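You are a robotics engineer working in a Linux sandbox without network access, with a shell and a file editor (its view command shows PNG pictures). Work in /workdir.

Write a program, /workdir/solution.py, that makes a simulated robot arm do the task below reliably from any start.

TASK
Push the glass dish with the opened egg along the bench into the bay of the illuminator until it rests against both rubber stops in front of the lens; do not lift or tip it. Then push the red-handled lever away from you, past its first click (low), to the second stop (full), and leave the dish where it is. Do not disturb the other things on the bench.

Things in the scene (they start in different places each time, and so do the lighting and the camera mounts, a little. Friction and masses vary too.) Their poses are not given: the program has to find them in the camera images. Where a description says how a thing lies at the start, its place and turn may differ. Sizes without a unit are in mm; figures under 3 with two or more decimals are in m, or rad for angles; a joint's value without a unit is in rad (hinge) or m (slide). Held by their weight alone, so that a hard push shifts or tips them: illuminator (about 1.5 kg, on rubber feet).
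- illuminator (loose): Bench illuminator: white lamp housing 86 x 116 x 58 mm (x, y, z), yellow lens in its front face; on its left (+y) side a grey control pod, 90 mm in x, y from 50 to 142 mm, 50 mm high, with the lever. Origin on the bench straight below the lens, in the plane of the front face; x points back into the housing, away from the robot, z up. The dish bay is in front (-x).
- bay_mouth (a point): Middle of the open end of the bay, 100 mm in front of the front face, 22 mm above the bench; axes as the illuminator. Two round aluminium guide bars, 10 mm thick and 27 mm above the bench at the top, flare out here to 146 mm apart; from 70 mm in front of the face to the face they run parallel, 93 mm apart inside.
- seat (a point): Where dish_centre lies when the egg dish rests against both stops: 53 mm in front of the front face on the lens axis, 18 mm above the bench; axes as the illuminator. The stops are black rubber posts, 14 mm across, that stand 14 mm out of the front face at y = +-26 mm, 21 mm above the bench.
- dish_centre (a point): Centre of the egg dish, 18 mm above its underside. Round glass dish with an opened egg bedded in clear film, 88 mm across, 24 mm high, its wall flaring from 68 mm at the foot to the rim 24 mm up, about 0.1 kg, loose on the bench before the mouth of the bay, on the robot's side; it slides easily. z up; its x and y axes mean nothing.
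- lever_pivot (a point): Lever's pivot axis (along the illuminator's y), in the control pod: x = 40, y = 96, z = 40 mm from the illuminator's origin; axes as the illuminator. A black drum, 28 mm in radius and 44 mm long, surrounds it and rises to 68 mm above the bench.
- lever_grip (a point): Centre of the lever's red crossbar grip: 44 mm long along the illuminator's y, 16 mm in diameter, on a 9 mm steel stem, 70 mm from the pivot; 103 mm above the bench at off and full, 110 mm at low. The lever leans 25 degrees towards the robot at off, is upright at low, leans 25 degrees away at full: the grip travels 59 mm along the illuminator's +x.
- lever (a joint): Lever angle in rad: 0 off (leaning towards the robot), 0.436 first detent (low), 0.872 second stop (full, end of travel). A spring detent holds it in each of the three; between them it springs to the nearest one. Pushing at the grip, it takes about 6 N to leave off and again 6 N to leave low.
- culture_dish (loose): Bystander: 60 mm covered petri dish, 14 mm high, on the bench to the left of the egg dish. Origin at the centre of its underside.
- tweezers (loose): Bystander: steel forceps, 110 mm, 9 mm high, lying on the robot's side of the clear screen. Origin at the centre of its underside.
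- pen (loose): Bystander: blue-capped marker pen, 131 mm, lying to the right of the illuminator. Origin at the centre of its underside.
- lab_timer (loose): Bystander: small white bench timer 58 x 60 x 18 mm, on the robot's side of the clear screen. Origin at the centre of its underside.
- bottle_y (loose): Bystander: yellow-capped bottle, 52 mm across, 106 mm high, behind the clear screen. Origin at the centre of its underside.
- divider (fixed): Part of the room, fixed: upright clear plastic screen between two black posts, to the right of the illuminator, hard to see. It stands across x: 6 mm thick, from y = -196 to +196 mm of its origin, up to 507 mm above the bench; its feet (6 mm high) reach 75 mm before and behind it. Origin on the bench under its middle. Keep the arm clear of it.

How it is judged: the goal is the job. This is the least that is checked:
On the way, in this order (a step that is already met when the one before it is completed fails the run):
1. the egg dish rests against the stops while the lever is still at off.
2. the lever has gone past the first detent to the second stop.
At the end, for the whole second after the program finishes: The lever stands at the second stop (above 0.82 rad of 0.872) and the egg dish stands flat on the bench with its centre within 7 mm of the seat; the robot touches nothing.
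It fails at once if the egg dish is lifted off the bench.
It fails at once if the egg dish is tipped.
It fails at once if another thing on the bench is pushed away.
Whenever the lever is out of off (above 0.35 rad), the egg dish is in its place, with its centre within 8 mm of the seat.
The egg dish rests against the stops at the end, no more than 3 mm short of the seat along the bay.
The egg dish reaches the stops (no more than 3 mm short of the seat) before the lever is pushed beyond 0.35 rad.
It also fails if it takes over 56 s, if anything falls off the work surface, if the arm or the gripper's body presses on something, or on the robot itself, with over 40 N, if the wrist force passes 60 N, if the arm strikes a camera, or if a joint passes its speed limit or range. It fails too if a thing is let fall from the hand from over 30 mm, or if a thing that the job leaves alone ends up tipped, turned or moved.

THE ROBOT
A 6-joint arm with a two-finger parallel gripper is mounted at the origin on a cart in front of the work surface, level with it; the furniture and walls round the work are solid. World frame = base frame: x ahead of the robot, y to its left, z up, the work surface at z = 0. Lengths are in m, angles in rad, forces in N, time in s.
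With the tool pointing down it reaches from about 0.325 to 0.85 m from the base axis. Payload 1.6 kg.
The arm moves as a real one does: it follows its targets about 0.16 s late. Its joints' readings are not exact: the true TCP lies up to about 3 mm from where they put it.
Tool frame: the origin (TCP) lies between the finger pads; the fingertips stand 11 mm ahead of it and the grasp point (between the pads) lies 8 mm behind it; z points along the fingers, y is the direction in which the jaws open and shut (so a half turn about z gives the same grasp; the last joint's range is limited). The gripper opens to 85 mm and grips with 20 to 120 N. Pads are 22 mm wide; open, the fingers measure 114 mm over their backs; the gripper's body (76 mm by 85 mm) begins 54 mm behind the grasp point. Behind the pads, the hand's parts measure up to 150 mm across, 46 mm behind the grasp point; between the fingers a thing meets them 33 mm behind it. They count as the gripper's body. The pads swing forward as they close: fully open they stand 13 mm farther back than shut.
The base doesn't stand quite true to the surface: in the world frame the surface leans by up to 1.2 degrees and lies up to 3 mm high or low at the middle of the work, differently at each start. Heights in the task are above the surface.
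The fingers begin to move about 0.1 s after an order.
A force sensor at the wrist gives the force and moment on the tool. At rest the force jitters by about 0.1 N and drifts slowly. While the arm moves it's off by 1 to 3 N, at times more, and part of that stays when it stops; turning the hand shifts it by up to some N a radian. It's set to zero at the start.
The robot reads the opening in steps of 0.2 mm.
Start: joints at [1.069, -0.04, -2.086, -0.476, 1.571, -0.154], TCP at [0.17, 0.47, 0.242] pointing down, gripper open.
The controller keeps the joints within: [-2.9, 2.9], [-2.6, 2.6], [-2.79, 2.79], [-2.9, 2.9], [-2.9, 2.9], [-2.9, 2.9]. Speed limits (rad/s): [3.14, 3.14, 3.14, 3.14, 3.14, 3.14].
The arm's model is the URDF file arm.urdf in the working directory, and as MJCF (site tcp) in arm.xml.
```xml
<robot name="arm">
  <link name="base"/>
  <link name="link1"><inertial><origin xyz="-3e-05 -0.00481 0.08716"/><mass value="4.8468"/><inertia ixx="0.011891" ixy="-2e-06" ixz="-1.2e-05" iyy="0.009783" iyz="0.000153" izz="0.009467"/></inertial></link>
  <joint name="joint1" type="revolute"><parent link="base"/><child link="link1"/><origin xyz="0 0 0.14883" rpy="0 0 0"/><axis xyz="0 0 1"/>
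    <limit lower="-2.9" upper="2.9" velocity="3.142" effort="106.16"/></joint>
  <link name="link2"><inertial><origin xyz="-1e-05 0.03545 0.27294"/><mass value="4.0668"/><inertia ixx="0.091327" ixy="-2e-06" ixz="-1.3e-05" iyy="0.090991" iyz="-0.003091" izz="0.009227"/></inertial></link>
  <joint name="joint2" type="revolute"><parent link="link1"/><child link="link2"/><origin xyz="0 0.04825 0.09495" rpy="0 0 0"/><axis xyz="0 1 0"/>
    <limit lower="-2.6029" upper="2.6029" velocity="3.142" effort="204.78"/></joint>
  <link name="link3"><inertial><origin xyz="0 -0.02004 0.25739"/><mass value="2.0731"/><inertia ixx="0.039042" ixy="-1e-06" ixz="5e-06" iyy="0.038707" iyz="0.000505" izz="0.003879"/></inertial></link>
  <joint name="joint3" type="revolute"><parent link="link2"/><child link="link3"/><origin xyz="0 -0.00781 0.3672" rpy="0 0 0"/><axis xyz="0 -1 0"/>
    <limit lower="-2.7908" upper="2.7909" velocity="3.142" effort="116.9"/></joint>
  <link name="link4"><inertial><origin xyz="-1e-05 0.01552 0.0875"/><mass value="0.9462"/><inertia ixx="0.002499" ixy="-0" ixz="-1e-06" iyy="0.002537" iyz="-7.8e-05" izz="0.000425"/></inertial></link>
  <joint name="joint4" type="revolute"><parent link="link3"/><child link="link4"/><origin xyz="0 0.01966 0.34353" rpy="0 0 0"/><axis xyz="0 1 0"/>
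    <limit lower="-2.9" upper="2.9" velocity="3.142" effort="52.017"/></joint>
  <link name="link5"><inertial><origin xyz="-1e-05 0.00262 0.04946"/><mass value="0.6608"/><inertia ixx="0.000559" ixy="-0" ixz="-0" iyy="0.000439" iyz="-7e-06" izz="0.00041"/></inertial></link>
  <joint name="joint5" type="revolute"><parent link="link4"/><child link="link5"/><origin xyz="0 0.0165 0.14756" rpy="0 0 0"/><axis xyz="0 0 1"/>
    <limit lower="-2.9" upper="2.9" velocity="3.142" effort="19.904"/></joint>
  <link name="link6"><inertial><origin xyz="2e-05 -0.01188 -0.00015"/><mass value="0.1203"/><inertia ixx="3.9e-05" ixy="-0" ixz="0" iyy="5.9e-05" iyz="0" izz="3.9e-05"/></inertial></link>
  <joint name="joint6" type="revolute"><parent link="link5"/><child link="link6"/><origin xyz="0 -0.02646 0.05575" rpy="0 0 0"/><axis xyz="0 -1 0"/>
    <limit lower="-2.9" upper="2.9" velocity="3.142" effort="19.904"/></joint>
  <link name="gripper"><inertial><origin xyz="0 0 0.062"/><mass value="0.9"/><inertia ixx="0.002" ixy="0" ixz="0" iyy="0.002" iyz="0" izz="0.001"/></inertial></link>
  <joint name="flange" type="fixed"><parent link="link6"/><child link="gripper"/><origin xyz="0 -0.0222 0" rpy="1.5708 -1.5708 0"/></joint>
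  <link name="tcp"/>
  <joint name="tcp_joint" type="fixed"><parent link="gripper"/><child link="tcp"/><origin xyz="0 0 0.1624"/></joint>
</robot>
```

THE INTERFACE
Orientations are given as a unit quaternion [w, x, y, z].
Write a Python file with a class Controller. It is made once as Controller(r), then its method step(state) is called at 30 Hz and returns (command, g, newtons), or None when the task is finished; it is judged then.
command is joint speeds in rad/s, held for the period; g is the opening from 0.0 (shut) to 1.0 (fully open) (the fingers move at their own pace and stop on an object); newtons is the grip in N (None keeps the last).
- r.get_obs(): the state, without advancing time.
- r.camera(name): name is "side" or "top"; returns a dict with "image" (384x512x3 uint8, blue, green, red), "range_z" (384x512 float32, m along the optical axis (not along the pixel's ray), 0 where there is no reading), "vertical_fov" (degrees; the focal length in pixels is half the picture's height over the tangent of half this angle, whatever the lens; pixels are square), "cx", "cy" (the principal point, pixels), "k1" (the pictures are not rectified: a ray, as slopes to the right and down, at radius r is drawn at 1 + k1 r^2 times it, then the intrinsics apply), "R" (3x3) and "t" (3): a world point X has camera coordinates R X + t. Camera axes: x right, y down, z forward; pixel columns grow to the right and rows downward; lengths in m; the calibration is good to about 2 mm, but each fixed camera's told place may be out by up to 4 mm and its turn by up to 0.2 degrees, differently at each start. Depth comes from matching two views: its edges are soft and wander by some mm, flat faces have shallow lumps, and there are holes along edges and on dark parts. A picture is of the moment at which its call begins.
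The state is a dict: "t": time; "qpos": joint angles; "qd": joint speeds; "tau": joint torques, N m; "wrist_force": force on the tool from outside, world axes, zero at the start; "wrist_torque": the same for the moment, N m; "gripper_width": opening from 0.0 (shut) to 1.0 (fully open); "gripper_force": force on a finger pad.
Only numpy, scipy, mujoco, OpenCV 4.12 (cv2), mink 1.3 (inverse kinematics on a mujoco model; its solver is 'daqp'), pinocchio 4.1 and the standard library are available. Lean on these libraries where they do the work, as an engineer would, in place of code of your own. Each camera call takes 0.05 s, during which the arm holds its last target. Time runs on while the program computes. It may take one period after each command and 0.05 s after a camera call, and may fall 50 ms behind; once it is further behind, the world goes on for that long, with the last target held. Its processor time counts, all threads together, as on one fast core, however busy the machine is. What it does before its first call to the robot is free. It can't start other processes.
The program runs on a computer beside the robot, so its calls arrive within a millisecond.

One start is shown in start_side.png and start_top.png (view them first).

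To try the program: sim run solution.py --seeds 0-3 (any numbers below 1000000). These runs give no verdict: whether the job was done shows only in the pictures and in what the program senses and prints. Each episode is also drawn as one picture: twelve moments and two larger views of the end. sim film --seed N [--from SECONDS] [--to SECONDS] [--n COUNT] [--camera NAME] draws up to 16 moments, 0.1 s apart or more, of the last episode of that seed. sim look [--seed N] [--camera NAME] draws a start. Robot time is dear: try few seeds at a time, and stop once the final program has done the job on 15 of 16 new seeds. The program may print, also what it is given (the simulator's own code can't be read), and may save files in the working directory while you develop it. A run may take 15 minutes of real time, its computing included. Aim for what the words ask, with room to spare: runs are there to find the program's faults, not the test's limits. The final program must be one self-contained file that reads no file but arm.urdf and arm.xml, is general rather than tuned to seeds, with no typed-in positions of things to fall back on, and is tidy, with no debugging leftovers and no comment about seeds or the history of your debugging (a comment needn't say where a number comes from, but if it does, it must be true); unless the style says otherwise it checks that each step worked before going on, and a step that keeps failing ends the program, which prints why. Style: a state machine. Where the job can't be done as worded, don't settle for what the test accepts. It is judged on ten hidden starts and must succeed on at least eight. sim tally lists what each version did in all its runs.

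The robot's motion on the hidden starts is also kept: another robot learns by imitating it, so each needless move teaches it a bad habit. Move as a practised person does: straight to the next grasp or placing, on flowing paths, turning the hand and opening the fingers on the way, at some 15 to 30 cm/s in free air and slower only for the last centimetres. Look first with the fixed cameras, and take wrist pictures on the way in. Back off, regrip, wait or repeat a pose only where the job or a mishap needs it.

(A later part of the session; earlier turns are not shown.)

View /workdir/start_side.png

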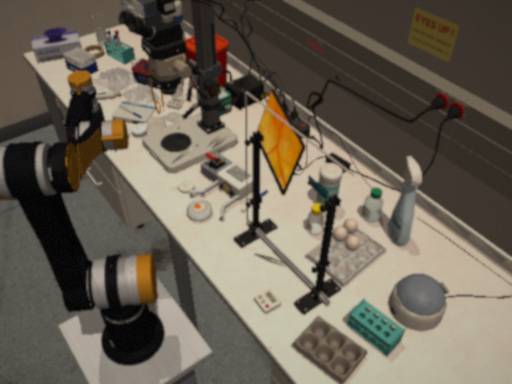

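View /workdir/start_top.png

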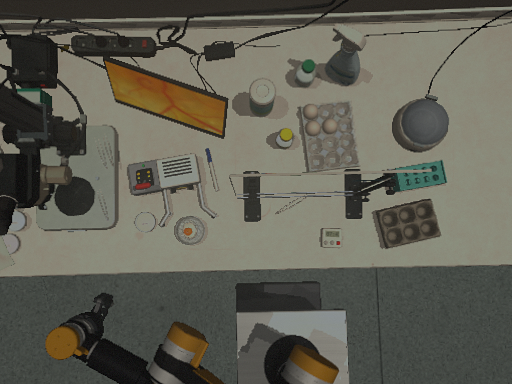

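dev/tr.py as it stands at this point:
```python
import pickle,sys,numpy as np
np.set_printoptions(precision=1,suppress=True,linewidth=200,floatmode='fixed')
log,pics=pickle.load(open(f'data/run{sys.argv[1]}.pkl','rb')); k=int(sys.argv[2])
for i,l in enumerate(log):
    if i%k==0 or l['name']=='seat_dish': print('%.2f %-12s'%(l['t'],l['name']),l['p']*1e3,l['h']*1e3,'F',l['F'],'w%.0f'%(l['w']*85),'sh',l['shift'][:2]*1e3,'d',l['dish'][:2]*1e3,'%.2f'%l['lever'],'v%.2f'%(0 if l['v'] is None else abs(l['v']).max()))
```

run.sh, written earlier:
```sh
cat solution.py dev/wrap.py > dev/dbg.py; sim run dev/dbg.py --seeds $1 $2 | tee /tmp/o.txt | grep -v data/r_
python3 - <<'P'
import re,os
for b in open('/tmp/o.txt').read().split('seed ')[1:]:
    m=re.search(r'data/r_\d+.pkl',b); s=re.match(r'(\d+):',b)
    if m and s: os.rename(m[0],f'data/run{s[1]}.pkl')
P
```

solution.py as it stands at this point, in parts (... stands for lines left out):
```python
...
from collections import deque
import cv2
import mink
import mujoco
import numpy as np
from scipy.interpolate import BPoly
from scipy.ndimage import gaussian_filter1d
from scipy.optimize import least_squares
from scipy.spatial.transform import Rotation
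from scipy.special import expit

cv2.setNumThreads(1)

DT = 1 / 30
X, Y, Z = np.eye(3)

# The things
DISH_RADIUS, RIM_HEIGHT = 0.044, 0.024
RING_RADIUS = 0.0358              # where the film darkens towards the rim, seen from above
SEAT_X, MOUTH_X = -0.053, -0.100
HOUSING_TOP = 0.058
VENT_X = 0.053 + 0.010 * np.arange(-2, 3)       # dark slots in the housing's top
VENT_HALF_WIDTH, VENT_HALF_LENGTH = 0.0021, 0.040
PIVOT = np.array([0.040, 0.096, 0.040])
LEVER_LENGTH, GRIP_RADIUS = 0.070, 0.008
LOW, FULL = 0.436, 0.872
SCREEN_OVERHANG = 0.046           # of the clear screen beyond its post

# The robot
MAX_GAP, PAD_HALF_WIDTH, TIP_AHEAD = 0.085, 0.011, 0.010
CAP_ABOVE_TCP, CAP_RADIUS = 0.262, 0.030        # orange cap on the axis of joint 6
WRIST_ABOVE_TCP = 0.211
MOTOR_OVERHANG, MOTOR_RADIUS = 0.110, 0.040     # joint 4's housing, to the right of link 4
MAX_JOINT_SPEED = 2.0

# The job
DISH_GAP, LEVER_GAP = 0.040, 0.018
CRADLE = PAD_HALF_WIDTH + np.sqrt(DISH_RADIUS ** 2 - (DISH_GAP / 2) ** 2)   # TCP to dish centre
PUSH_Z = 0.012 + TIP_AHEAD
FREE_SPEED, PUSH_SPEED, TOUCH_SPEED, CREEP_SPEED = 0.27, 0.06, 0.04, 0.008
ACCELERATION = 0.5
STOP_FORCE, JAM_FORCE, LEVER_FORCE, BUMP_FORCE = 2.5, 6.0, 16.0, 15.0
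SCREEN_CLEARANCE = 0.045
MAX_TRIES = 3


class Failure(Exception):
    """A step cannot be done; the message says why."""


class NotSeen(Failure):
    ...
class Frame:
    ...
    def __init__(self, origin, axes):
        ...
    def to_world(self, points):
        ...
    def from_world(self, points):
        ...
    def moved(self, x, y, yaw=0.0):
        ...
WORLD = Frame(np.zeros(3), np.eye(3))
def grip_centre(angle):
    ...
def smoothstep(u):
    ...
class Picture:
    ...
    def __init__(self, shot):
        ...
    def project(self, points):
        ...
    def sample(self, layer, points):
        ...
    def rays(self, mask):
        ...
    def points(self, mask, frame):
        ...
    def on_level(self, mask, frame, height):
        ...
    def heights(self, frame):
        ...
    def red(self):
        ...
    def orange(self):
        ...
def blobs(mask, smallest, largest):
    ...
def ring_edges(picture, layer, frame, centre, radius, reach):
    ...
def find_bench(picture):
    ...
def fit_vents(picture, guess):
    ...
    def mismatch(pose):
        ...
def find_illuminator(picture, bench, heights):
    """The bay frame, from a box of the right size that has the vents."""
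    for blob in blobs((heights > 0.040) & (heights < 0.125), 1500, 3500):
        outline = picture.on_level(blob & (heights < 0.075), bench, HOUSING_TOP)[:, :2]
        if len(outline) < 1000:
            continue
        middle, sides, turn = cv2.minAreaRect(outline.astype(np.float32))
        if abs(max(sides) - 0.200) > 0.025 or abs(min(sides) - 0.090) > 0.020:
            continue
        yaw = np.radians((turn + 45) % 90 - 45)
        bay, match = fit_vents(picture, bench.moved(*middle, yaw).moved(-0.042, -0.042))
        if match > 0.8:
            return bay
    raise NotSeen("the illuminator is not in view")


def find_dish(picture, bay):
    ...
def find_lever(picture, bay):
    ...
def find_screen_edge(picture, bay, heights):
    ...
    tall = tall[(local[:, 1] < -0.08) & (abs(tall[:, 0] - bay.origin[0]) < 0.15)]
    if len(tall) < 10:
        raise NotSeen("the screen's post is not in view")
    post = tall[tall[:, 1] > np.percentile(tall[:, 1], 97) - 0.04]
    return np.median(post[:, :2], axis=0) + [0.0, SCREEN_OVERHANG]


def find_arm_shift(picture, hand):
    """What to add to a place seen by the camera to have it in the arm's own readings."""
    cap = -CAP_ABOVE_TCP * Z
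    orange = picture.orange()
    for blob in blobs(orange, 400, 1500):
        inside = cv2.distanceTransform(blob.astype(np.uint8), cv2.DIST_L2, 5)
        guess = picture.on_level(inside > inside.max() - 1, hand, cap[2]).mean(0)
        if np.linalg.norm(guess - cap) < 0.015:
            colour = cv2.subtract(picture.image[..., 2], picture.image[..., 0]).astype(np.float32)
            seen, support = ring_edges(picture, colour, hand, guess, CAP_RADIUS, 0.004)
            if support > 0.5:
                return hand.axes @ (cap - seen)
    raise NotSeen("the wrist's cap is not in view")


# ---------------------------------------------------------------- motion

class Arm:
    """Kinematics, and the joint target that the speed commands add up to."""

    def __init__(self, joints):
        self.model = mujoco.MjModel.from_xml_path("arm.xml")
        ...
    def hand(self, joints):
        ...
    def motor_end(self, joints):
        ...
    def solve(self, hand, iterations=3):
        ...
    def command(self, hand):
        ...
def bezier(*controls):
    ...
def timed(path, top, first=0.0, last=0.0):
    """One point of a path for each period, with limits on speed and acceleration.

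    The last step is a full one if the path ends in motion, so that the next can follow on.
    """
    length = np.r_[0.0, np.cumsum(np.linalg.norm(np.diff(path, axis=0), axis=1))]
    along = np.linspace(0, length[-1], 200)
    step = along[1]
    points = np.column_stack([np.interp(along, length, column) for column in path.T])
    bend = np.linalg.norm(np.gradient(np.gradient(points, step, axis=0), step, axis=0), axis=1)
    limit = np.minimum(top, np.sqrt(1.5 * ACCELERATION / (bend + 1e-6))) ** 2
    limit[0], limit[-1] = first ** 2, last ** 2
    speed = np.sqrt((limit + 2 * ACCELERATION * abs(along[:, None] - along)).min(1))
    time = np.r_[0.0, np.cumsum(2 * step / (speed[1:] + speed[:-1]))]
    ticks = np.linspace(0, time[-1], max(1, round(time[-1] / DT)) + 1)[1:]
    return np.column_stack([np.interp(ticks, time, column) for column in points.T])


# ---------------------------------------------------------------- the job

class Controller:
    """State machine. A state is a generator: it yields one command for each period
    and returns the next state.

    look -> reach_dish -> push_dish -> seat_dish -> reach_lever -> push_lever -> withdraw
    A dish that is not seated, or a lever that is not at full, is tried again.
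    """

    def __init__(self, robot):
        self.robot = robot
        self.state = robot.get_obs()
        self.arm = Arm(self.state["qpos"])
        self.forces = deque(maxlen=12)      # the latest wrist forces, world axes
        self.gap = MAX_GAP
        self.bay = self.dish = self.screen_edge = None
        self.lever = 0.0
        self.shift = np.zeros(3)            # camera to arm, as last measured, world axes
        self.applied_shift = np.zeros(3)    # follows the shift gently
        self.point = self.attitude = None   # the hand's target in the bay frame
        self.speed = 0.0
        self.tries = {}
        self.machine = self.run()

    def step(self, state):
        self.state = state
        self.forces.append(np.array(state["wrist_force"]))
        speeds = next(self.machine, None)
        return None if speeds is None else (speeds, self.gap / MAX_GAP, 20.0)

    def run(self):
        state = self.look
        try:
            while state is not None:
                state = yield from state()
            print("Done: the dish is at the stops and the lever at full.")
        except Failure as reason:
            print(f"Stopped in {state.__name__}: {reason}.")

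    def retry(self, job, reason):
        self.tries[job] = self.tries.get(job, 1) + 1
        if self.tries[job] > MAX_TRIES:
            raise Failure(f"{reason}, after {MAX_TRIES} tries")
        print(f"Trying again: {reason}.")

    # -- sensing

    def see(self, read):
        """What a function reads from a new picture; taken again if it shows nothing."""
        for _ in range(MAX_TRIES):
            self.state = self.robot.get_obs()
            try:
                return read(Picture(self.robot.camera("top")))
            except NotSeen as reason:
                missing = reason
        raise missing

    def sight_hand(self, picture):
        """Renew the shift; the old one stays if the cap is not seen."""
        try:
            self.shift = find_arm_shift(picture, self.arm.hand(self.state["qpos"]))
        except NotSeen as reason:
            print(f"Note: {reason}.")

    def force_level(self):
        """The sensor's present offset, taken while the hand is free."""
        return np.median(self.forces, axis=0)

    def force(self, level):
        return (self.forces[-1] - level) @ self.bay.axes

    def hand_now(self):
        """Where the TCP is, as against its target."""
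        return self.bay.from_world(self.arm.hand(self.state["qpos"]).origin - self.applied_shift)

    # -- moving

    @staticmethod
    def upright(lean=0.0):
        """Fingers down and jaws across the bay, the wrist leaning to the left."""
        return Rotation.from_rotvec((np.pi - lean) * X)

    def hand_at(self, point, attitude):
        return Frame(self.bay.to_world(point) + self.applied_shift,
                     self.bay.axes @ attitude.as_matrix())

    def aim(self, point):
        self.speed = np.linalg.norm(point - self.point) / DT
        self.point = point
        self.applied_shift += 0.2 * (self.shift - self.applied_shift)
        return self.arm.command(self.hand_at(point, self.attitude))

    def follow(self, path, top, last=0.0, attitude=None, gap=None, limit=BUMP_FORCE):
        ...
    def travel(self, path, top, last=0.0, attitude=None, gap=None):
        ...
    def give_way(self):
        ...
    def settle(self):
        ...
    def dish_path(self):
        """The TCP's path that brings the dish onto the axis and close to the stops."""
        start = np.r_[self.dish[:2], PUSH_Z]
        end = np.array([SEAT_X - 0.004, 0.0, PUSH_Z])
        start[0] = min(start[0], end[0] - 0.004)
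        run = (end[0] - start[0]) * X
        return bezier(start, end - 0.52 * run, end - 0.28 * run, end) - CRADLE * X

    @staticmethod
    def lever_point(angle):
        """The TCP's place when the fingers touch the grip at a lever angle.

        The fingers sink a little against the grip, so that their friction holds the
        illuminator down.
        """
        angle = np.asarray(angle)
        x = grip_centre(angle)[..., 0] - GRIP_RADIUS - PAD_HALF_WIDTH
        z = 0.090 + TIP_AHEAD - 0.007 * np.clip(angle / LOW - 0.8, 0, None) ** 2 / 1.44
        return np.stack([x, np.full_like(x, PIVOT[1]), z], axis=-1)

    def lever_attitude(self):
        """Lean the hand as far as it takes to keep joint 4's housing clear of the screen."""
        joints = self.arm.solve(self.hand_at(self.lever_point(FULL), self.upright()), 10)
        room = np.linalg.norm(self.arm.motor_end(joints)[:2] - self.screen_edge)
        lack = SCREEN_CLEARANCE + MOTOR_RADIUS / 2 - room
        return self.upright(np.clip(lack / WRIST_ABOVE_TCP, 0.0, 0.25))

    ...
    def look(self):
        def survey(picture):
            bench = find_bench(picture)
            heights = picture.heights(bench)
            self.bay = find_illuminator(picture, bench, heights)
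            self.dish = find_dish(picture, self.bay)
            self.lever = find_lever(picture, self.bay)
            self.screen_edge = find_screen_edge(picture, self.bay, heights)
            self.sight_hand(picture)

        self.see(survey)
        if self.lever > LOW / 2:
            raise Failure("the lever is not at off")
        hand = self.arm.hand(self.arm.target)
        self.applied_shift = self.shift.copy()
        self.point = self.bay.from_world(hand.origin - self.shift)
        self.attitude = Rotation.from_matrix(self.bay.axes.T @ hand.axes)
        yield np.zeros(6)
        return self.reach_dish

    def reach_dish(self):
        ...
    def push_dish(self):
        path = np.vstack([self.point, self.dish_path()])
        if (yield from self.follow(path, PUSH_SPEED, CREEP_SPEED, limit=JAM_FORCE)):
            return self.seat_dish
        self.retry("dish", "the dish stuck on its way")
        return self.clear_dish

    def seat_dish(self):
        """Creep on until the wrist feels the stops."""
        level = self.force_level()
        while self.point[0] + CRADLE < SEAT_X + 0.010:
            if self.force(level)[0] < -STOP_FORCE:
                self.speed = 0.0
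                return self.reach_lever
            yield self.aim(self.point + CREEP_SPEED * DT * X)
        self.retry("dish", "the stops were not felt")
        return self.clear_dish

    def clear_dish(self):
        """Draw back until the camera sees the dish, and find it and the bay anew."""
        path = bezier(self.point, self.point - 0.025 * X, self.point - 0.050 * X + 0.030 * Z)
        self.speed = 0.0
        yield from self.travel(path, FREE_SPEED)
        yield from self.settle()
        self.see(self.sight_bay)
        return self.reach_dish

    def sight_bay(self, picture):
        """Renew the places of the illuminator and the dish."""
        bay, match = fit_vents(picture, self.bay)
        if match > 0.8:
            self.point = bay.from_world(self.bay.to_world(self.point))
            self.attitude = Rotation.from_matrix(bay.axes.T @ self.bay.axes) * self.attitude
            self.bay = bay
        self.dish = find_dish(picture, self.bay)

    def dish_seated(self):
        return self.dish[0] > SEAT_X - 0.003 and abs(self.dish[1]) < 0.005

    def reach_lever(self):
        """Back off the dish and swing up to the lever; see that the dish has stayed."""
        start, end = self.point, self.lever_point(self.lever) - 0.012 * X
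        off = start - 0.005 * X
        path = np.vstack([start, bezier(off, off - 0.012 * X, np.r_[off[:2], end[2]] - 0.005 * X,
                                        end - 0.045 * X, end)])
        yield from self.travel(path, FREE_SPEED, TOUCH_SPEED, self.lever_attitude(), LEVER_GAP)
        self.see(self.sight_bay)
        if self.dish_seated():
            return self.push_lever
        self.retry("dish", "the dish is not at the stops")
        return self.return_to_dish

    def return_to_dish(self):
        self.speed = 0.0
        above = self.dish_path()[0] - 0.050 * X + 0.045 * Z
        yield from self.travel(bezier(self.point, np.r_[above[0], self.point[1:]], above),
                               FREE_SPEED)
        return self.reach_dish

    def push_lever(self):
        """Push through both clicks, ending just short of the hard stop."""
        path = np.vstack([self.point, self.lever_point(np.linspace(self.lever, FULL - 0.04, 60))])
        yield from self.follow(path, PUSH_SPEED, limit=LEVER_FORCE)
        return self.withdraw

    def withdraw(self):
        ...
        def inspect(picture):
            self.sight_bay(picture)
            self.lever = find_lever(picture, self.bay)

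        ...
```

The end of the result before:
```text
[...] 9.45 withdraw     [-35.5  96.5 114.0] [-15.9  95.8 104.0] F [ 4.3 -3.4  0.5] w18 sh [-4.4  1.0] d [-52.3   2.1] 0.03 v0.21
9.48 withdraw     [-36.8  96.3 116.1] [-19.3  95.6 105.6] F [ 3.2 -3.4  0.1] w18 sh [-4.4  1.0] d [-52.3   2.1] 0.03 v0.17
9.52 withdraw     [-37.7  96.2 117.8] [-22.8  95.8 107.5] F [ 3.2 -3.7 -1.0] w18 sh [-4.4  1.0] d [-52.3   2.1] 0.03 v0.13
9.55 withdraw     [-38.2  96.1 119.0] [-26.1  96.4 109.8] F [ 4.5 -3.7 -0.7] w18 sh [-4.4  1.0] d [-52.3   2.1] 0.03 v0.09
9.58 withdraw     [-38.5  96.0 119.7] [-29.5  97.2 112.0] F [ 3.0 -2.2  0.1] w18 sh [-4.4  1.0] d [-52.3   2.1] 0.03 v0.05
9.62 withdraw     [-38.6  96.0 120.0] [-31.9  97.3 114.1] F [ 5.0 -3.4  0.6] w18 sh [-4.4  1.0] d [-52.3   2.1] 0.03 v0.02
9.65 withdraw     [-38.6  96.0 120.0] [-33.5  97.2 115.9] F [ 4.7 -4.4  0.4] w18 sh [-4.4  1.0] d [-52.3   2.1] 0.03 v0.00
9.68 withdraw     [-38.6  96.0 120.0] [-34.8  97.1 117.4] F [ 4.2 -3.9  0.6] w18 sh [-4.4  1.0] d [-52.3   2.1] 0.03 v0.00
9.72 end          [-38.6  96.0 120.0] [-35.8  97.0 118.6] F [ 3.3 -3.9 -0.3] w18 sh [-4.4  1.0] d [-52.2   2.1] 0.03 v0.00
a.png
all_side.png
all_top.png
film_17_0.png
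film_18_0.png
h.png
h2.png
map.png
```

```bash
cd /workdir; cat > dev/ov.py <<'E'
import sys,pickle; sys.path.insert(0,'.')
from solution import *
np.set_printoptions(precision=1,suppress=True,linewidth=200)
rows=[]
for s in sys.argv[1:]:
    log,pics=pickle.load(open(f'data/run{s}.pkl','rb')); L=[]
    for o,c in [pics[0],pics[-2],pics[-1]]:
        p=Picture(c); bay=Frame(*log[0]['bay']); b2,m=fit_vents(p,bay); d=find_dish(p,b2)
        print(s,'%.2f'%o['t'],'bay moved',bay.from_world(b2.origin)*1e3,'%.2f deg'%np.degrees((bay.axes.T@b2.axes)[1,0]),'m%.2f'%m,d*1e3)
        x,y=np.meshgrid(np.arange(.1,-.18,-.0005),np.arange(.15,-.09,-.0005),indexing='ij')
        im=np.clip(cv2.remap(p.image,p.project(b2.to_world(np.stack([x,y,x*0+.024],-1))).astype('f4'),None,cv2.INTER_CUBIC)*1.4,0,255).astype('u1')
        px=lambda x,y:(int(round((.15-y)*2000)),int(round((.1-x)*2000)))
        for a in np.arange(0,6.28,.2): cv2.circle(im,px(d[0]+.044*np.cos(a),d[1]+.044*np.sin(a)),1,(0,255,0),-1)
        for q in((-.014,.019),(-.014,-.019),(-.07,.0465),(-.07,-.0465),(-.03,.0465),(-.03,-.0465)): cv2.circle(im,px(*q),2,(255,0,255),-1)
        L.append(im)
    rows.append(np.hstack(L))
cv2.imwrite('pics/a.png',np.vstack(rows))
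E
python3 dev/ov.py 0
cat solution.py > dev/touch.py; cat >> dev/touch.py <<'E'

class Controller(Controller):
    def push_dish(s):
        s.speed=0
        for _ in range(12): yield s.aim(s.point)
        lv=s.force_level()
        while s.force(lv)[2]<2 and s.point[2]>-.003: yield s.aim(s.point-.012*DT*Z)
        print('touch',s.hand_now()*1e3,s.force(lv),'bench',s.bay.to_world(s.point*[1,1,0]))
        for _ in range(5): yield s.aim(s.point+.03*DT*Z)
E
sim run dev/touch.py --seeds 0,6,7,11,12 | grep -v peaks
```

View /workdir/pics/a.png

```text
0 0.00 bay moved [-0.  0.  0.] 0.00 deg m0.97 [-116.4   12.3   24. ]
0 8.07 bay moved [ 0. -0.  0.] 0.02 deg m0.97 [-52.3   2.1  24. ]
0 9.72 bay moved [ 0.  0. -0.] 0.01 deg m0.97 [-52.2   2.1  24. ]
seed 0: ran (4.87 s)
  printed:
    touch [-171.35690909   14.8502132     9.60355447] [-4.93130643 -3.58019902  9.91791992] bench [0.35753186 0.33601698 0.00419697]
    Done: the dish is at the stops and the lever at full.
seed 6: ran (4.67 s)
  printed:
    touch [-168.12157664  -12.00899003   12.53431539] [-8.2766518  -5.35694853 17.11275214] bench [0.29067401 0.29690212 0.00206136]
    Done: the dish is at the stops and the lever at full.
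seed 7: ran (5.5 s)
  printed:
    touch [-173.06922385  -10.26781882    5.36093482] [-1.20406332 -0.13470852  6.01479189] bench [0.38557597 0.26429206 0.00598496]
    Done: the dish is at the stops and the lever at full.
seed 11: ran (4.87 s)
  printed:
    touch [-184.07397057   15.74643536   11.49502122] [-1.76385323 -0.38548805  4.5573517 ] bench [ 0.31388898  0.24579292 -0.00755308]
    Done: the dish is at the stops and the lever at full.
seed 12: ran (4.33 s)
  printed:
    touch [-182.39055526   -9.87243118   17.65992525] [-8.14045876 -4.97868661 14.11257017] bench [ 0.36644449  0.31543192 -0.0109944 ]
    Done: the dish is at the stops and the lever at full.
seed 0 drawn, picture: /workdir/pics/film_23_0.png
seed 6 drawn, picture: /workdir/pics/film_23_6.png
seed 7 drawn, picture: /workdir/pics/film_23_7.png
seed 11 drawn, picture: /workdir/pics/film_23_11.png
seed 12 drawn, picture: /workdir/pics/film_23_12.png
5 run
```

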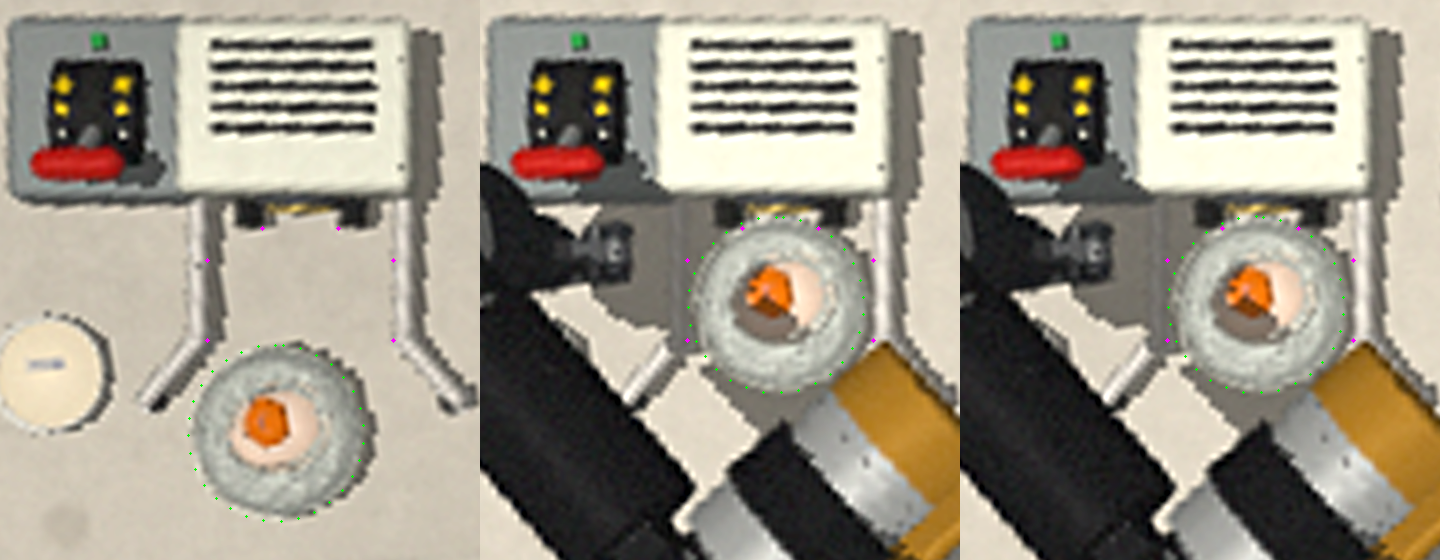

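```bash
cd /workdir; python3 - <<'E'
s=open('solution.py').read()
def rep(a,b):
    global s
    assert s.count(a)==1,a; s=s.replace(a,b)
def between(a,b,new):
    global s
    i=s.index(a); j=s.index(b,i); s=s[:i]+new+s[j:]
rep('0.262, 0.030','0.261, 0.030')
between('def find_arm_shift','# ---------------------------------------------------------------- motion','''def find_cap(picture, hand):
    """Compare the wrist's cap, as seen, with where the joints put it.

    Returns what to add to a place seen by the camera to have it in the arm's own
    readings, and the factor that corrects the camera's depth.
    """
    cap = -CAP_ABOVE_TCP * Z
    for blob in blobs(picture.orange(), 400, 1500):
        inside = cv2.distanceTransform(blob.astype(np.uint8), cv2.DIST_L2, 5)
        guess = picture.on_level(inside > inside.max() - 1, hand, cap[2]).mean(0)
        if np.linalg.norm(guess - cap) > 0.015:
            continue
        colour = cv2.subtract(picture.image[..., 2], picture.image[..., 0]).astype(np.float32)
        seen, support = ring_edges(picture, colour, hand, guess, CAP_RADIUS, 0.004)
        face = picture.points(inside > 5, hand)
        if support > 0.5 and len(face) > 30:
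            eye = hand.from_world(picture.position)[2]
            return hand.axes @ (cap - seen), (cap[2] - eye) / (np.median(face[:, 2]) - eye)
    raise NotSeen("the wrist's cap is not in view")


''')
between('    def sight_hand','    def force_level','''    def sight_hand(self, picture):
        """Renew the shift and correct the picture's depth, if the cap is in view."""
        try:
            self.shift, scale = find_cap(picture, self.arm.hand(self.state["qpos"]))
            picture.depth = picture.depth * scale
        except NotSeen as reason:
            print(f"Note: {reason}.")

    def sight_bay(self, picture):
        """Renew the illuminator's place, if its vents are in view; the hand's target stays."""
        bay, match = fit_vents(picture, self.bay)
        if match > VENT_MATCH:
            self.point = bay.from_world(self.bay.to_world(self.point))
            self.attitude = Rotation.from_matrix(bay.axes.T @ self.bay.axes) * self.attitude
            self.bay = bay

    def sight_dish(self, picture):
        self.sight_bay(picture)
        self.dish = find_dish(picture, self.bay)

    def dish_seated(self):
        return np.linalg.norm(self.dish[:2] - [SEAT_X, 0.0]) < SEEN_TOLERANCE

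''')
rep('if match > 0.8:\n            return bay','if match > VENT_MATCH:\n            return bay')
rep('MAX_TRIES = 3','VENT_MATCH = 0.8\nSEEN_TOLERANCE = 0.005            # side light can bias the dish\'s seen centre by 2 mm\nMAX_TRIES = 3')
rep('''            bench = find_bench(picture)
''','''            self.sight_hand(picture)
            bench = find_bench(picture)
''')
rep('''heights)
            self.sight_hand(picture)
''','''heights)
''')
rep('CRADLE = PAD_HALF_WIDTH + np.sqrt(DISH_RADIUS ** 2 - (DISH_GAP / 2) ** 2)   # TCP to dish centre','CRADLE = 0.048                    # from the TCP to the centre of the dish between the fingers')
rep('DISH_RADIUS, RIM_HEIGHT = 0.044, 0.024','RIM_HEIGHT = 0.024')
rep('SEAT_X, MOUTH_X = -0.053, -0.100','SEAT_X = -0.053')
between('    @staticmethod\n    def lever_point','    def lever_attitude','''    @staticmethod
    def lever_point(angle):
        """The TCP's place when the fingers touch the grip at a lever angle.

        The fingers rise as the grip turns, so that it rolls on them and does not drag.
        """
        roll = GRIP_RADIUS * np.asarray(angle)[..., None]
        return (grip_centre(angle) - (GRIP_RADIUS + PAD_HALF_WIDTH) * X
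                + (TIP_AHEAD - GRIP_ABOVE_TIPS + roll) * Z)

''')
rep('PUSH_Z = ','GRIP_ABOVE_TIPS = 0.016\nPUSH_Z = ')
between('    def seat_dish','    def push_lever','''    def seat_dish(self):
        """Creep on until the wrist feels the stops, ease off, and see that the dish is there."""
        level = self.force_level()
        while self.force(level)[0] > -STOP_FORCE:
            if self.point[0] + CRADLE > SEAT_X + 0.010:
                self.retry("dish", "the stops were not felt")
                return self.clear_dish
            yield self.aim(self.point + CREEP_SPEED * DT * X)
        short = SEAT_X - (self.hand_now()[0] + CRADLE)
        for _ in range(3):
            yield self.aim(self.point - 0.025 * DT * X)
        self.see(self.sight_dish)
        if short < 0.002 and self.dish_seated():
            return self.reach_lever
        self.retry("dish", "the dish stopped away from its seat")
        return self.clear_dish

    def clear_dish(self):
        """Draw back from the dish, and find it anew."""
        self.speed = 0.0
        yield from self.travel(bezier(self.point, self.point - 0.030 * X), FREE_SPEED)
        yield from self.settle()
        self.see(self.sight_dish)
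        return self.reach_dish

    def reach_lever(self):
        """Back off the dish, then swing up and across to the lever."""
        off, end = self.point - 0.003 * X, self.lever_point(self.lever) - 0.008 * X
        swing = bezier(off, off - 0.012 * X, np.r_[off[:2], end[2]] - 0.005 * X,
                       end - 0.050 * X, end)
        yield from self.travel(np.vstack([self.point, swing]), FREE_SPEED, TOUCH_SPEED,
                               self.lever_attitude(), LEVER_GAP)
        return self.push_lever

''')
rep('''            self.sight_bay(picture)
            self.lever = find_lever(picture, self.bay)
''','''            try:
                self.sight_dish(picture)
            except NotSeen:
                print("Note: the wrist hides the dish, which was last seen at the stops.")
            self.lever = find_lever(picture, self.bay)
''')
rep('end = np.array([SEAT_X - 0.004,','end = np.array([SEAT_X - 0.003,')
open('solution.py','w').write(s)
E
cat > dev/sum.py <<'E'
import pickle,sys,numpy as np
np.set_printoptions(precision=1,suppress=True,linewidth=220,floatmode='fixed')
for s in sys.argv[1:]:
    log,pics=pickle.load(open(f'data/run{s}.pkl','rb'))
    G=lambda n,k:np.array([l[k] for l in log if l['name']==n])
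    o,A=log[0]['bay']; o2,A2=log[-1]['bay']
    F=G('push_dish','F'); dev=np.linalg.norm(F-np.median(G('reach_dish','F')[-12:],0),axis=1).max()
    F=G('seat_dish','F'); lv=np.median(F[:12],0); h=G('seat_dish','h'); i=np.where(F[:,0]-lv[0]>-.6)[0]; i=i[i<len(F)-3][-1]
    F2=np.vstack([F,G('reach_lever','F')[:8]])-lv
    FL=G('push_lever','F')-np.median(G('reach_lever','F')[-12:],0)
    print(s,'T%.1f'%log[-1]['t'],'yaw%.0f'%np.degrees(A[1,0]),'d0',log[0]['dish'][:2]*1e3,'dsh',(log[-1]['shift']-log[0]['shift'])[:2]*1e3,'push%.1f'%dev,'seat x%.1f n%d'%(h[i,0]*1e3,len(F)),F2[F2[:,0].argmin()],'d',G('reach_lever','dish')[0,:2]*1e3,log[-1]['dish'][:2]*1e3,'lev',FL[FL[:,0].argmin()],'%.2f'%log[-1]['lever'],'mv',(o2-o)[:2]*1e3,'%.2f'%np.degrees((A.T@A2)[1,0]),'scr%.0f'%min(np.linalg.norm(l['me'][:2]-l['edge'])*1e3 for l in log),'gap%.2f'%np.diff([l['t'] for l in log[1:]]).max())
E
bash dev/run.sh 0,9,10; python3 dev/sum.py 0 9 10; python3 dev/tr.py 0 1 | grep -A22 push_lever; python3 dev/ov.py 0 9 10
```

View /workdir/pics/a.png

```text
seed 0: ran (8.37 s)
  peaks (forces smoothed over 0.04 s; joint_speed as a share of its limit): {'wrist_N': 13.83, 'joint_speed': 0.33}
  printed:
    Done: the dish is at the stops and the lever at full.
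seed 9: ran (8.4 s)
  peaks (forces smoothed over 0.04 s; joint_speed as a share of its limit): {'wrist_N': 13.57, 'joint_speed': 0.44}
  printed:
    Done: the dish is at the stops and the lever at full.
seed 10: ran (5.51 s, 0.09 s of it while the program computed)
  peaks (forces smoothed over 0.04 s; joint_speed as a share of its limit): {'wrist_N': 5.69, 'joint_speed': 0.25}
  printed:
    Stopped in seat_dish: the egg dish is not in view.
seed 0 drawn, picture: /workdir/pics/film_26_0.png
seed 9 drawn, picture: /workdir/pics/film_26_9.png
seed 10 drawn, picture: /workdir/pics/film_26_10.png
3 run
0 T7.0 yaw-9 d0 [-116.5   12.3] dsh [0.9 1.4] push2.7 seat x-100.9 n22 [-4.3 -0.1  2.3] d [-51.8   1.3] [-52.3   2.1] lev [-10.7  -5.2   9.0] 0.88 mv [-0.4 -0.1] 0.14 scr53 gap0.08
9 T7.0 yaw-18 d0 [-126.3   10.9] dsh [1.0 0.6] push2.9 seat x-100.6 n22 [-4.5 -0.6  2.0] d [-48.5  -1.0] [-51.0  -0.5] lev [-9.7 -7.3  5.7] 0.89 mv [-0.4  0.0] 0.06 scr42 gap0.08
4.88 push_lever   [-14.3  96.0  97.8] [-28.8  93.1  98.7] F [ 4.8 -3.9  0.5] w18 sh [-4.4  0.9] d [-51.8   1.3] 0.01 v0.12
4.92 push_lever   [-12.3  96.0  97.8] [-25.6  94.2  98.8] F [ 4.7 -3.1  0.2] w18 sh [-4.4  0.9] d [-51.8   1.3] 0.01 v0.15
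4.95 push_lever   [-10.4  96.0  97.8] [-22.9  95.0  98.8] F [ 4.5 -3.0 -0.1] w18 sh [-4.4  0.9] d [-51.8   1.3] 0.01 v0.15
4.98 push_lever   [-8.7 96.0 97.8] [-20.4  95.5  98.8] F [ 4.8 -3.4  0.4] w18 sh [-4.4  0.9] d [-51.8   1.3] 0.01 v0.13
5.02 push_lever   [-7.5 96.0 98.1] [-18.1  95.8  98.8] F [ 4.5 -4.0 -0.4] w18 sh [-4.4  0.9] d [-51.8   1.3] 0.01 v0.09
5.05 push_lever   [-6.2 96.0 98.8] [-15.9  96.0  98.7] F [ 4.0 -3.8 -0.3] w18 sh [-4.4  0.9] d [-51.8   1.3] 0.01 v0.12
5.08 push_lever   [-4.4 96.0 99.7] [-13.8  96.1  98.7] F [ 4.1 -3.7 -1.0] w18 sh [-4.4  0.9] d [-51.8   1.3] 0.01 v0.15
5.12 push_lever   [ -2.7  96.0 100.6] [-11.9  96.1  98.7] F [ 3.2 -3.6 -0.6] w18 sh [-4.4  0.9] d [-51.8   1.3] 0.01 v0.15
5.15 push_lever   [ -0.9  96.0 101.4] [-10.1  96.1  98.8] F [ 2.6 -4.3 -1.3] w18 sh [-4.4  0.9] d [-51.8   1.3] 0.01 v0.16
5.18 push_lever   [  1.0  96.0 102.2] [-8.4 96.1 99.1] F [ 0.5 -4.5 -0.4] w18 sh [-4.4  0.9] d [-51.8   1.3] 0.01 v0.16
5.22 push_lever   [  2.8  96.0 103.0] [-6.9 96.3 99.6] F [-0.7 -5.8  4.3] w18 sh [-4.4  0.9] d [-51.8   1.3] 0.01 v0.16
5.25 push_lever   [  4.7  96.0 103.7] [ -5.3  96.4 100.3] F [-3.4 -8.2  6.0] w18 sh [-4.4  0.9] d [-51.8   1.3] 0.01 v0.16
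5.28 push_lever   [  6.6  96.0 104.3] [ -3.7  96.5 101.1] F [-4.9 -8.4  6.6] w18 sh [-4.4  0.9] d [-51.8   1.3] 0.01 v0.16
5.32 push_lever   [  8.5  96.0 104.9] [ -2.1  96.6 101.8] F [-6.1 -8.8  6.7] w18 sh [-4.4  0.9] d [-51.8   1.3] 0.01 v0.16
5.35 push_lever   [ 10.4  96.0 105.5] [ -0.5  96.6 102.5] F [-6.5 -8.9  8.7] w18 sh [-4.4  0.9] d [-51.8   1.3] 0.01 v0.16
5.38 push_lever   [ 12.3  96.0 105.9] [  1.4  96.7 103.3] F [-6.1 -8.6  8.0] w18 sh [-4.4  0.9] d [-51.8   1.3] 0.01 v0.16
5.42 push_lever   [ 14.2  96.0 106.4] [  3.4  96.7 104.2] F [-2.6 -6.4  3.8] w18 sh [-4.4  0.9] d [-51.8   1.3] 0.01 v0.16
5.45 push_lever   [ 16.2  96.0 106.8] [  5.6  96.7 104.9] F [ 1.0 -4.9  2.6] w18 sh [-4.4  0.9] d [-51.8   1.3] 0.01 v0.17
5.48 push_lever   [ 18.1  96.0 107.1] [  7.8  96.6 105.5] F [ 3.7 -4.2  0.2] w18 sh [-4.4  0.9] d [-51.8   1.3] 0.01 v0.17
5.52 push_lever   [ 20.1  96.0 107.4] [  9.9  96.4 105.9] F [ 3.3 -4.4  0.8] w18 sh [-4.4  0.9] d [-51.8   1.3] 0.01 v0.17
5.55 push_lever   [ 22.1  96.0 107.6] [ 11.9  96.3 106.3] F [ 3.8 -3.2  0.9] w18 sh [-4.4  0.9] d [-51.8   1.3] 0.01 v0.17
5.58 push_lever   [ 24.1  96.0 107.8] [ 13.9  96.2 106.6] F [ 3.4 -3.6  0.4] w18 sh [-4.4  0.9] d [-51.8   1.3] 0.01 v0.17
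5.62 push_lever   [ 26.0  96.0 107.9] [ 16.0  96.1 107.0] F [ 3.3 -3.1  0.2] w18 sh [-4.4  0.9] d [-51.8   1.3] 0.01 v0.17
5.65 push_lever   [ 28.0  96.0 107.9] [ 18.0  96.1 107.3] F [ 3.3 -3.5  0.4] w18 sh [-4.4  0.9] d [-51.8   1.3] 0.01 v0.17
5.68 push_lever   [ 30.0  96.0 107.9] [ 20.0  96.0 107.6] F [ 4.4 -3.0  0.8] w18 sh [-4.4  0.9] d [-51.8   1.3] 0.01 v0.17
5.72 push_lever   [ 32.0  96.0 107.9] [ 21.9  96.0 107.8] F [ 2.0 -5.0  1.2] w18 sh [-4.4  0.9] d [-51.8   1.3] 0.01 v0.17
5.75 push_lever   [ 34.0  96.0 107.8] [ 23.6  96.1 107.8] F [ 1.0 -4.5  1.8] w18 sh [-4.4  0.9] d [-51.8   1.3] 0.01 v0.16
5.78 push_lever   [ 36.0  96.0 107.6] [ 25.4  96.2 107.9] F [-0.8 -5.7  2.7] w18 sh [-4.4  0.9] d [-51.8   1.3] 0.01 v0.16
5.82 push_lever   [ 37.9  96.0 107.4] [ 27.2  96.3 107.9] F [-2.0 -5.8  3.0] w18 sh [-4.4  0.9] d [-51.8   1.3] 0.01 v0.16
5.85 push_lever   [ 39.9  96.0 107.1] [ 29.0  96.3 107.9] F [-2.2 -6.2  2.9] w18 sh [-4.4  0.9] d [-51.8   1.3] 0.01 v0.16
5.88 push_lever   [ 41.8  96.0 106.7] [ 30.9  96.3 107.9] F [-1.8 -6.8  3.8] w18 sh [-4.4  0.9] d [-51.8   1.3] 0.01 v0.16
5.92 push_lever   [ 43.8  96.0 106.3] [ 33.0  96.3 107.8] F [-0.1 -5.9  2.7] w18 sh [-4.4  0.9] d [-51.8   1.3] 0.01 v0.16
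5.95 push_lever   [ 45.6  96.0 105.9] [ 35.2  96.2 107.7] F [ 2.8 -4.6  1.1] w18 sh [-4.4  0.9] d [-51.8   1.3] 0.01 v0.15
5.98 push_lever   [ 46.9  96.0 105.5] [ 37.5  96.1 107.6] F [ 4.5 -3.1  0.6] w18 sh [-4.4  0.9] d [-51.8   1.3] 0.01 v0.11
6.02 push_lever   [ 47.7  96.0 105.3] [ 39.7  96.1 107.5] F [ 3.9 -3.1  0.4] w18 sh [-4.4  0.9] d [-51.8   1.3] 0.01 v0.06
6.05 push_lever   [ 48.0  96.0 105.2] [ 41.8  96.1 107.3] F [ 4.0 -3.4  0.2] w18 sh [-4.4  0.9] d [-51.8   1.3] 0.01 v0.02
6.08 withdraw     [ 47.7  96.0 105.2] [ 43.6  96.0 107.0] F [ 4.0 -2.7 -0.4] w18 sh [-4.4  0.9] d [-51.8   1.3] 0.01 v0.03
6.12 withdraw     [ 46.9  96.0 105.2] [ 45.2  95.8 106.6] F [ 3.8 -3.1 -0.2] w18 sh [-4.4  0.9] d [-51.8   1.3] 0.01 v0.07
6.15 withdraw     [ 45.5  96.0 105.3] [ 46.5  95.6 106.3] F [ 3.9 -3.3  0.1] w18 sh [-4.4  0.9] d [-51.8   1.3] 0.01 v0.12
6.18 withdraw     [ 43.5  96.0 105.3] [ 47.5  95.3 106.1] F [ 4.0 -3.5  0.4] w18 sh [-4.4  0.9] d [-51.8   1.3] 0.01 v0.17
6.22 withdraw     [ 41.0  96.0 105.4] [ 48.2  94.9 105.9] F [ 4.3 -4.3  0.1] w18 sh [-4.4  0.9] d [-51.8   1.3] 0.01 v0.22
6.25 withdraw     [ 37.9  96.0 105.5] [ 48.5  94.5 105.9] F [ 4.6 -4.6 -0.3] w18 sh [-4.4  0.9] d [-51.8   1.3] 0.01 v0.26
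6.28 withdraw     [ 34.3  96.0 105.8] [ 48.2  94.7 105.8] F [ 4.6 -3.8  0.8] w18 sh [-4.4  0.9] d [-51.8   1.3] 0.01 v0.30
6.32 withdraw     [ 30.1  96.0 106.1] [ 47.1  94.5 105.2] F [ 4.1 -4.3  0.4] w18 sh [-4.4  0.9] d [-51.8   1.3] 0.01 v0.35
6.35 withdraw     [ 25.4  96.0 106.6] [ 45.3  94.3 104.7] F [ 4.4 -3.9  0.2] w18 sh [-4.4  0.9] d [-51.8   1.3] 0.01 v0.38
6.38 withdraw     [ 20.1  96.0 107.2] [ 42.8  94.2 104.5] F [ 4.6 -4.0 -0.4] w18 sh [-4.4  0.9] d [-51.8   1.3] 0.01 v0.42
6.42 withdraw     [ 14.2  96.0 107.9] [ 39.9  94.3 104.7] F [ 3.3 -3.5 -1.0] w18 sh [-4.4  0.9] d [-51.8   1.3] 0.01 v0.46
6.45 withdraw     [  7.8  96.0 108.8] [ 36.3  94.5 105.0] F [ 4.4 -3.2 -0.6] w18 sh [-4.4  0.9] d [-51.8   1.3] 0.01 v0.49
6.48 withdraw     [  1.1  96.0 109.9] [ 32.2  94.7 105.5] F [ 3.5 -4.3 -0.3] w18 sh [-4.4  0.9] d [-51.8   1.3] 0.01 v0.51
6.52 withdraw     [ -5.3  96.0 110.9] [ 27.6  94.8 106.1] F [ 3.0 -5.0 -1.0] w18 sh [-4.4  0.9] d [-51.8   1.3] 0.01 v0.47
6.55 withdraw     [-11.1  96.0 112.0] [ 22.5  95.0 106.8] F [ 3.1 -5.1 -0.7] w18 sh [-4.4  0.9] d [-51.8   1.3] 0.01 v0.42
6.58 withdraw     [-16.3  96.0 112.9] [ 17.0  95.1 107.5] F [ 3.4 -4.7 -0.5] w18 sh [-4.4  0.9] d [-51.8   1.3] 0.01 v0.37
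6.62 withdraw     [-21.0  96.0 113.8] [ 11.1  95.2 108.4] F [ 3.8 -3.3 -0.3] w18 sh [-4.4  0.9] d [-51.8   1.3] 0.01 v0.33
6.65 withdraw     [-25.1  96.0 114.6] [  5.2  95.4 109.3] F [ 5.4 -3.9 -0.4] w18 sh [-4.4  0.9] d [-51.8   1.3] 0.01 v0.28
6.68 withdraw     [-28.7  96.0 115.4] [ -0.8  95.7 110.3] F [ 6.1 -3.7  0.8] w18 sh [-4.4  0.9] d [-51.8   1.3] 0.01 v0.24
6.72 withdraw     [-31.7  96.0 116.0] [ -6.7  96.3 111.3] F [ 5.3 -4.5  1.2] w18 sh [-4.4  0.9] d [-51.8   1.3] 0.01 v0.20
6.75 withdraw     [-34.2  96.0 116.5] [-12.4  96.8 112.2] F [ 2.8 -3.1  0.1] w18 sh [-4.4  0.9] d [-51.8   1.3] 0.01 v0.16
6.78 withdraw     [-36.1  96.0 116.9] [-17.1  96.8 113.1] F [ 3.3 -4.4 -0.5] w18 sh [-4.4  0.9] d [-51.8   1.3] 0.01 v0.13
0 0.00 bay moved [-0.  0. -0.] 0.00 deg m0.97 [-116.5   12.3   24. ]
0 3.70 bay moved [ 0.  0. -0.] 0.00 deg m0.97 [-51.8   1.3  24. ]
0 7.02 bay moved [-0.4 -0.1  0. ] 0.14 deg m0.97 [-52.3   2.1  24. ]
9 0.00 bay moved [ 0. -0.  0.] -0.00 deg m0.97 [-126.3   10.9   24. ]
9 3.77 bay moved [ 0. -0. -0.] -0.02 deg m0.97 [-48.5  -1.   24. ]
9 7.05 bay moved [-0.4 -0.1 -0. ] 0.06 deg m0.97 [-51.   -0.5  24. ]
10 0.00 bay moved [ 0.  0. -0.] -0.00 deg m0.97 [-123.   -10.6   24. ]
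Traceback (most recent call last):
  File "/workdir/dev/sum.py", line 9, in <module>
    F2=np.vstack([F,G('reach_lever','F')[:8]])-lv
       ~~~~~~~~~^^^^^^^^^^^^^^^^^^^^^^^^^^^^^^
ValueError: all the input array dimensions except for the concatenation axis must match exactly, but along dimension 1, the array at index 0 has size 3 and the array at index 1 has size 0
Traceback (most recent call last):
  File "/workdir/dev/ov.py", line 8, in <module>
    p=Picture(c); bay=Frame(*log[0]['bay']); b2,m=fit_vents(p,bay); d=find_dish(p,b2)
                                                                      ~~~~~~~~~^^^^^^
  File "/workdir/solution.py", line 254, in find_dish
    raise NotSeen("the egg dish is not in view")
solution.NotSeen: the egg dish is not in view
```

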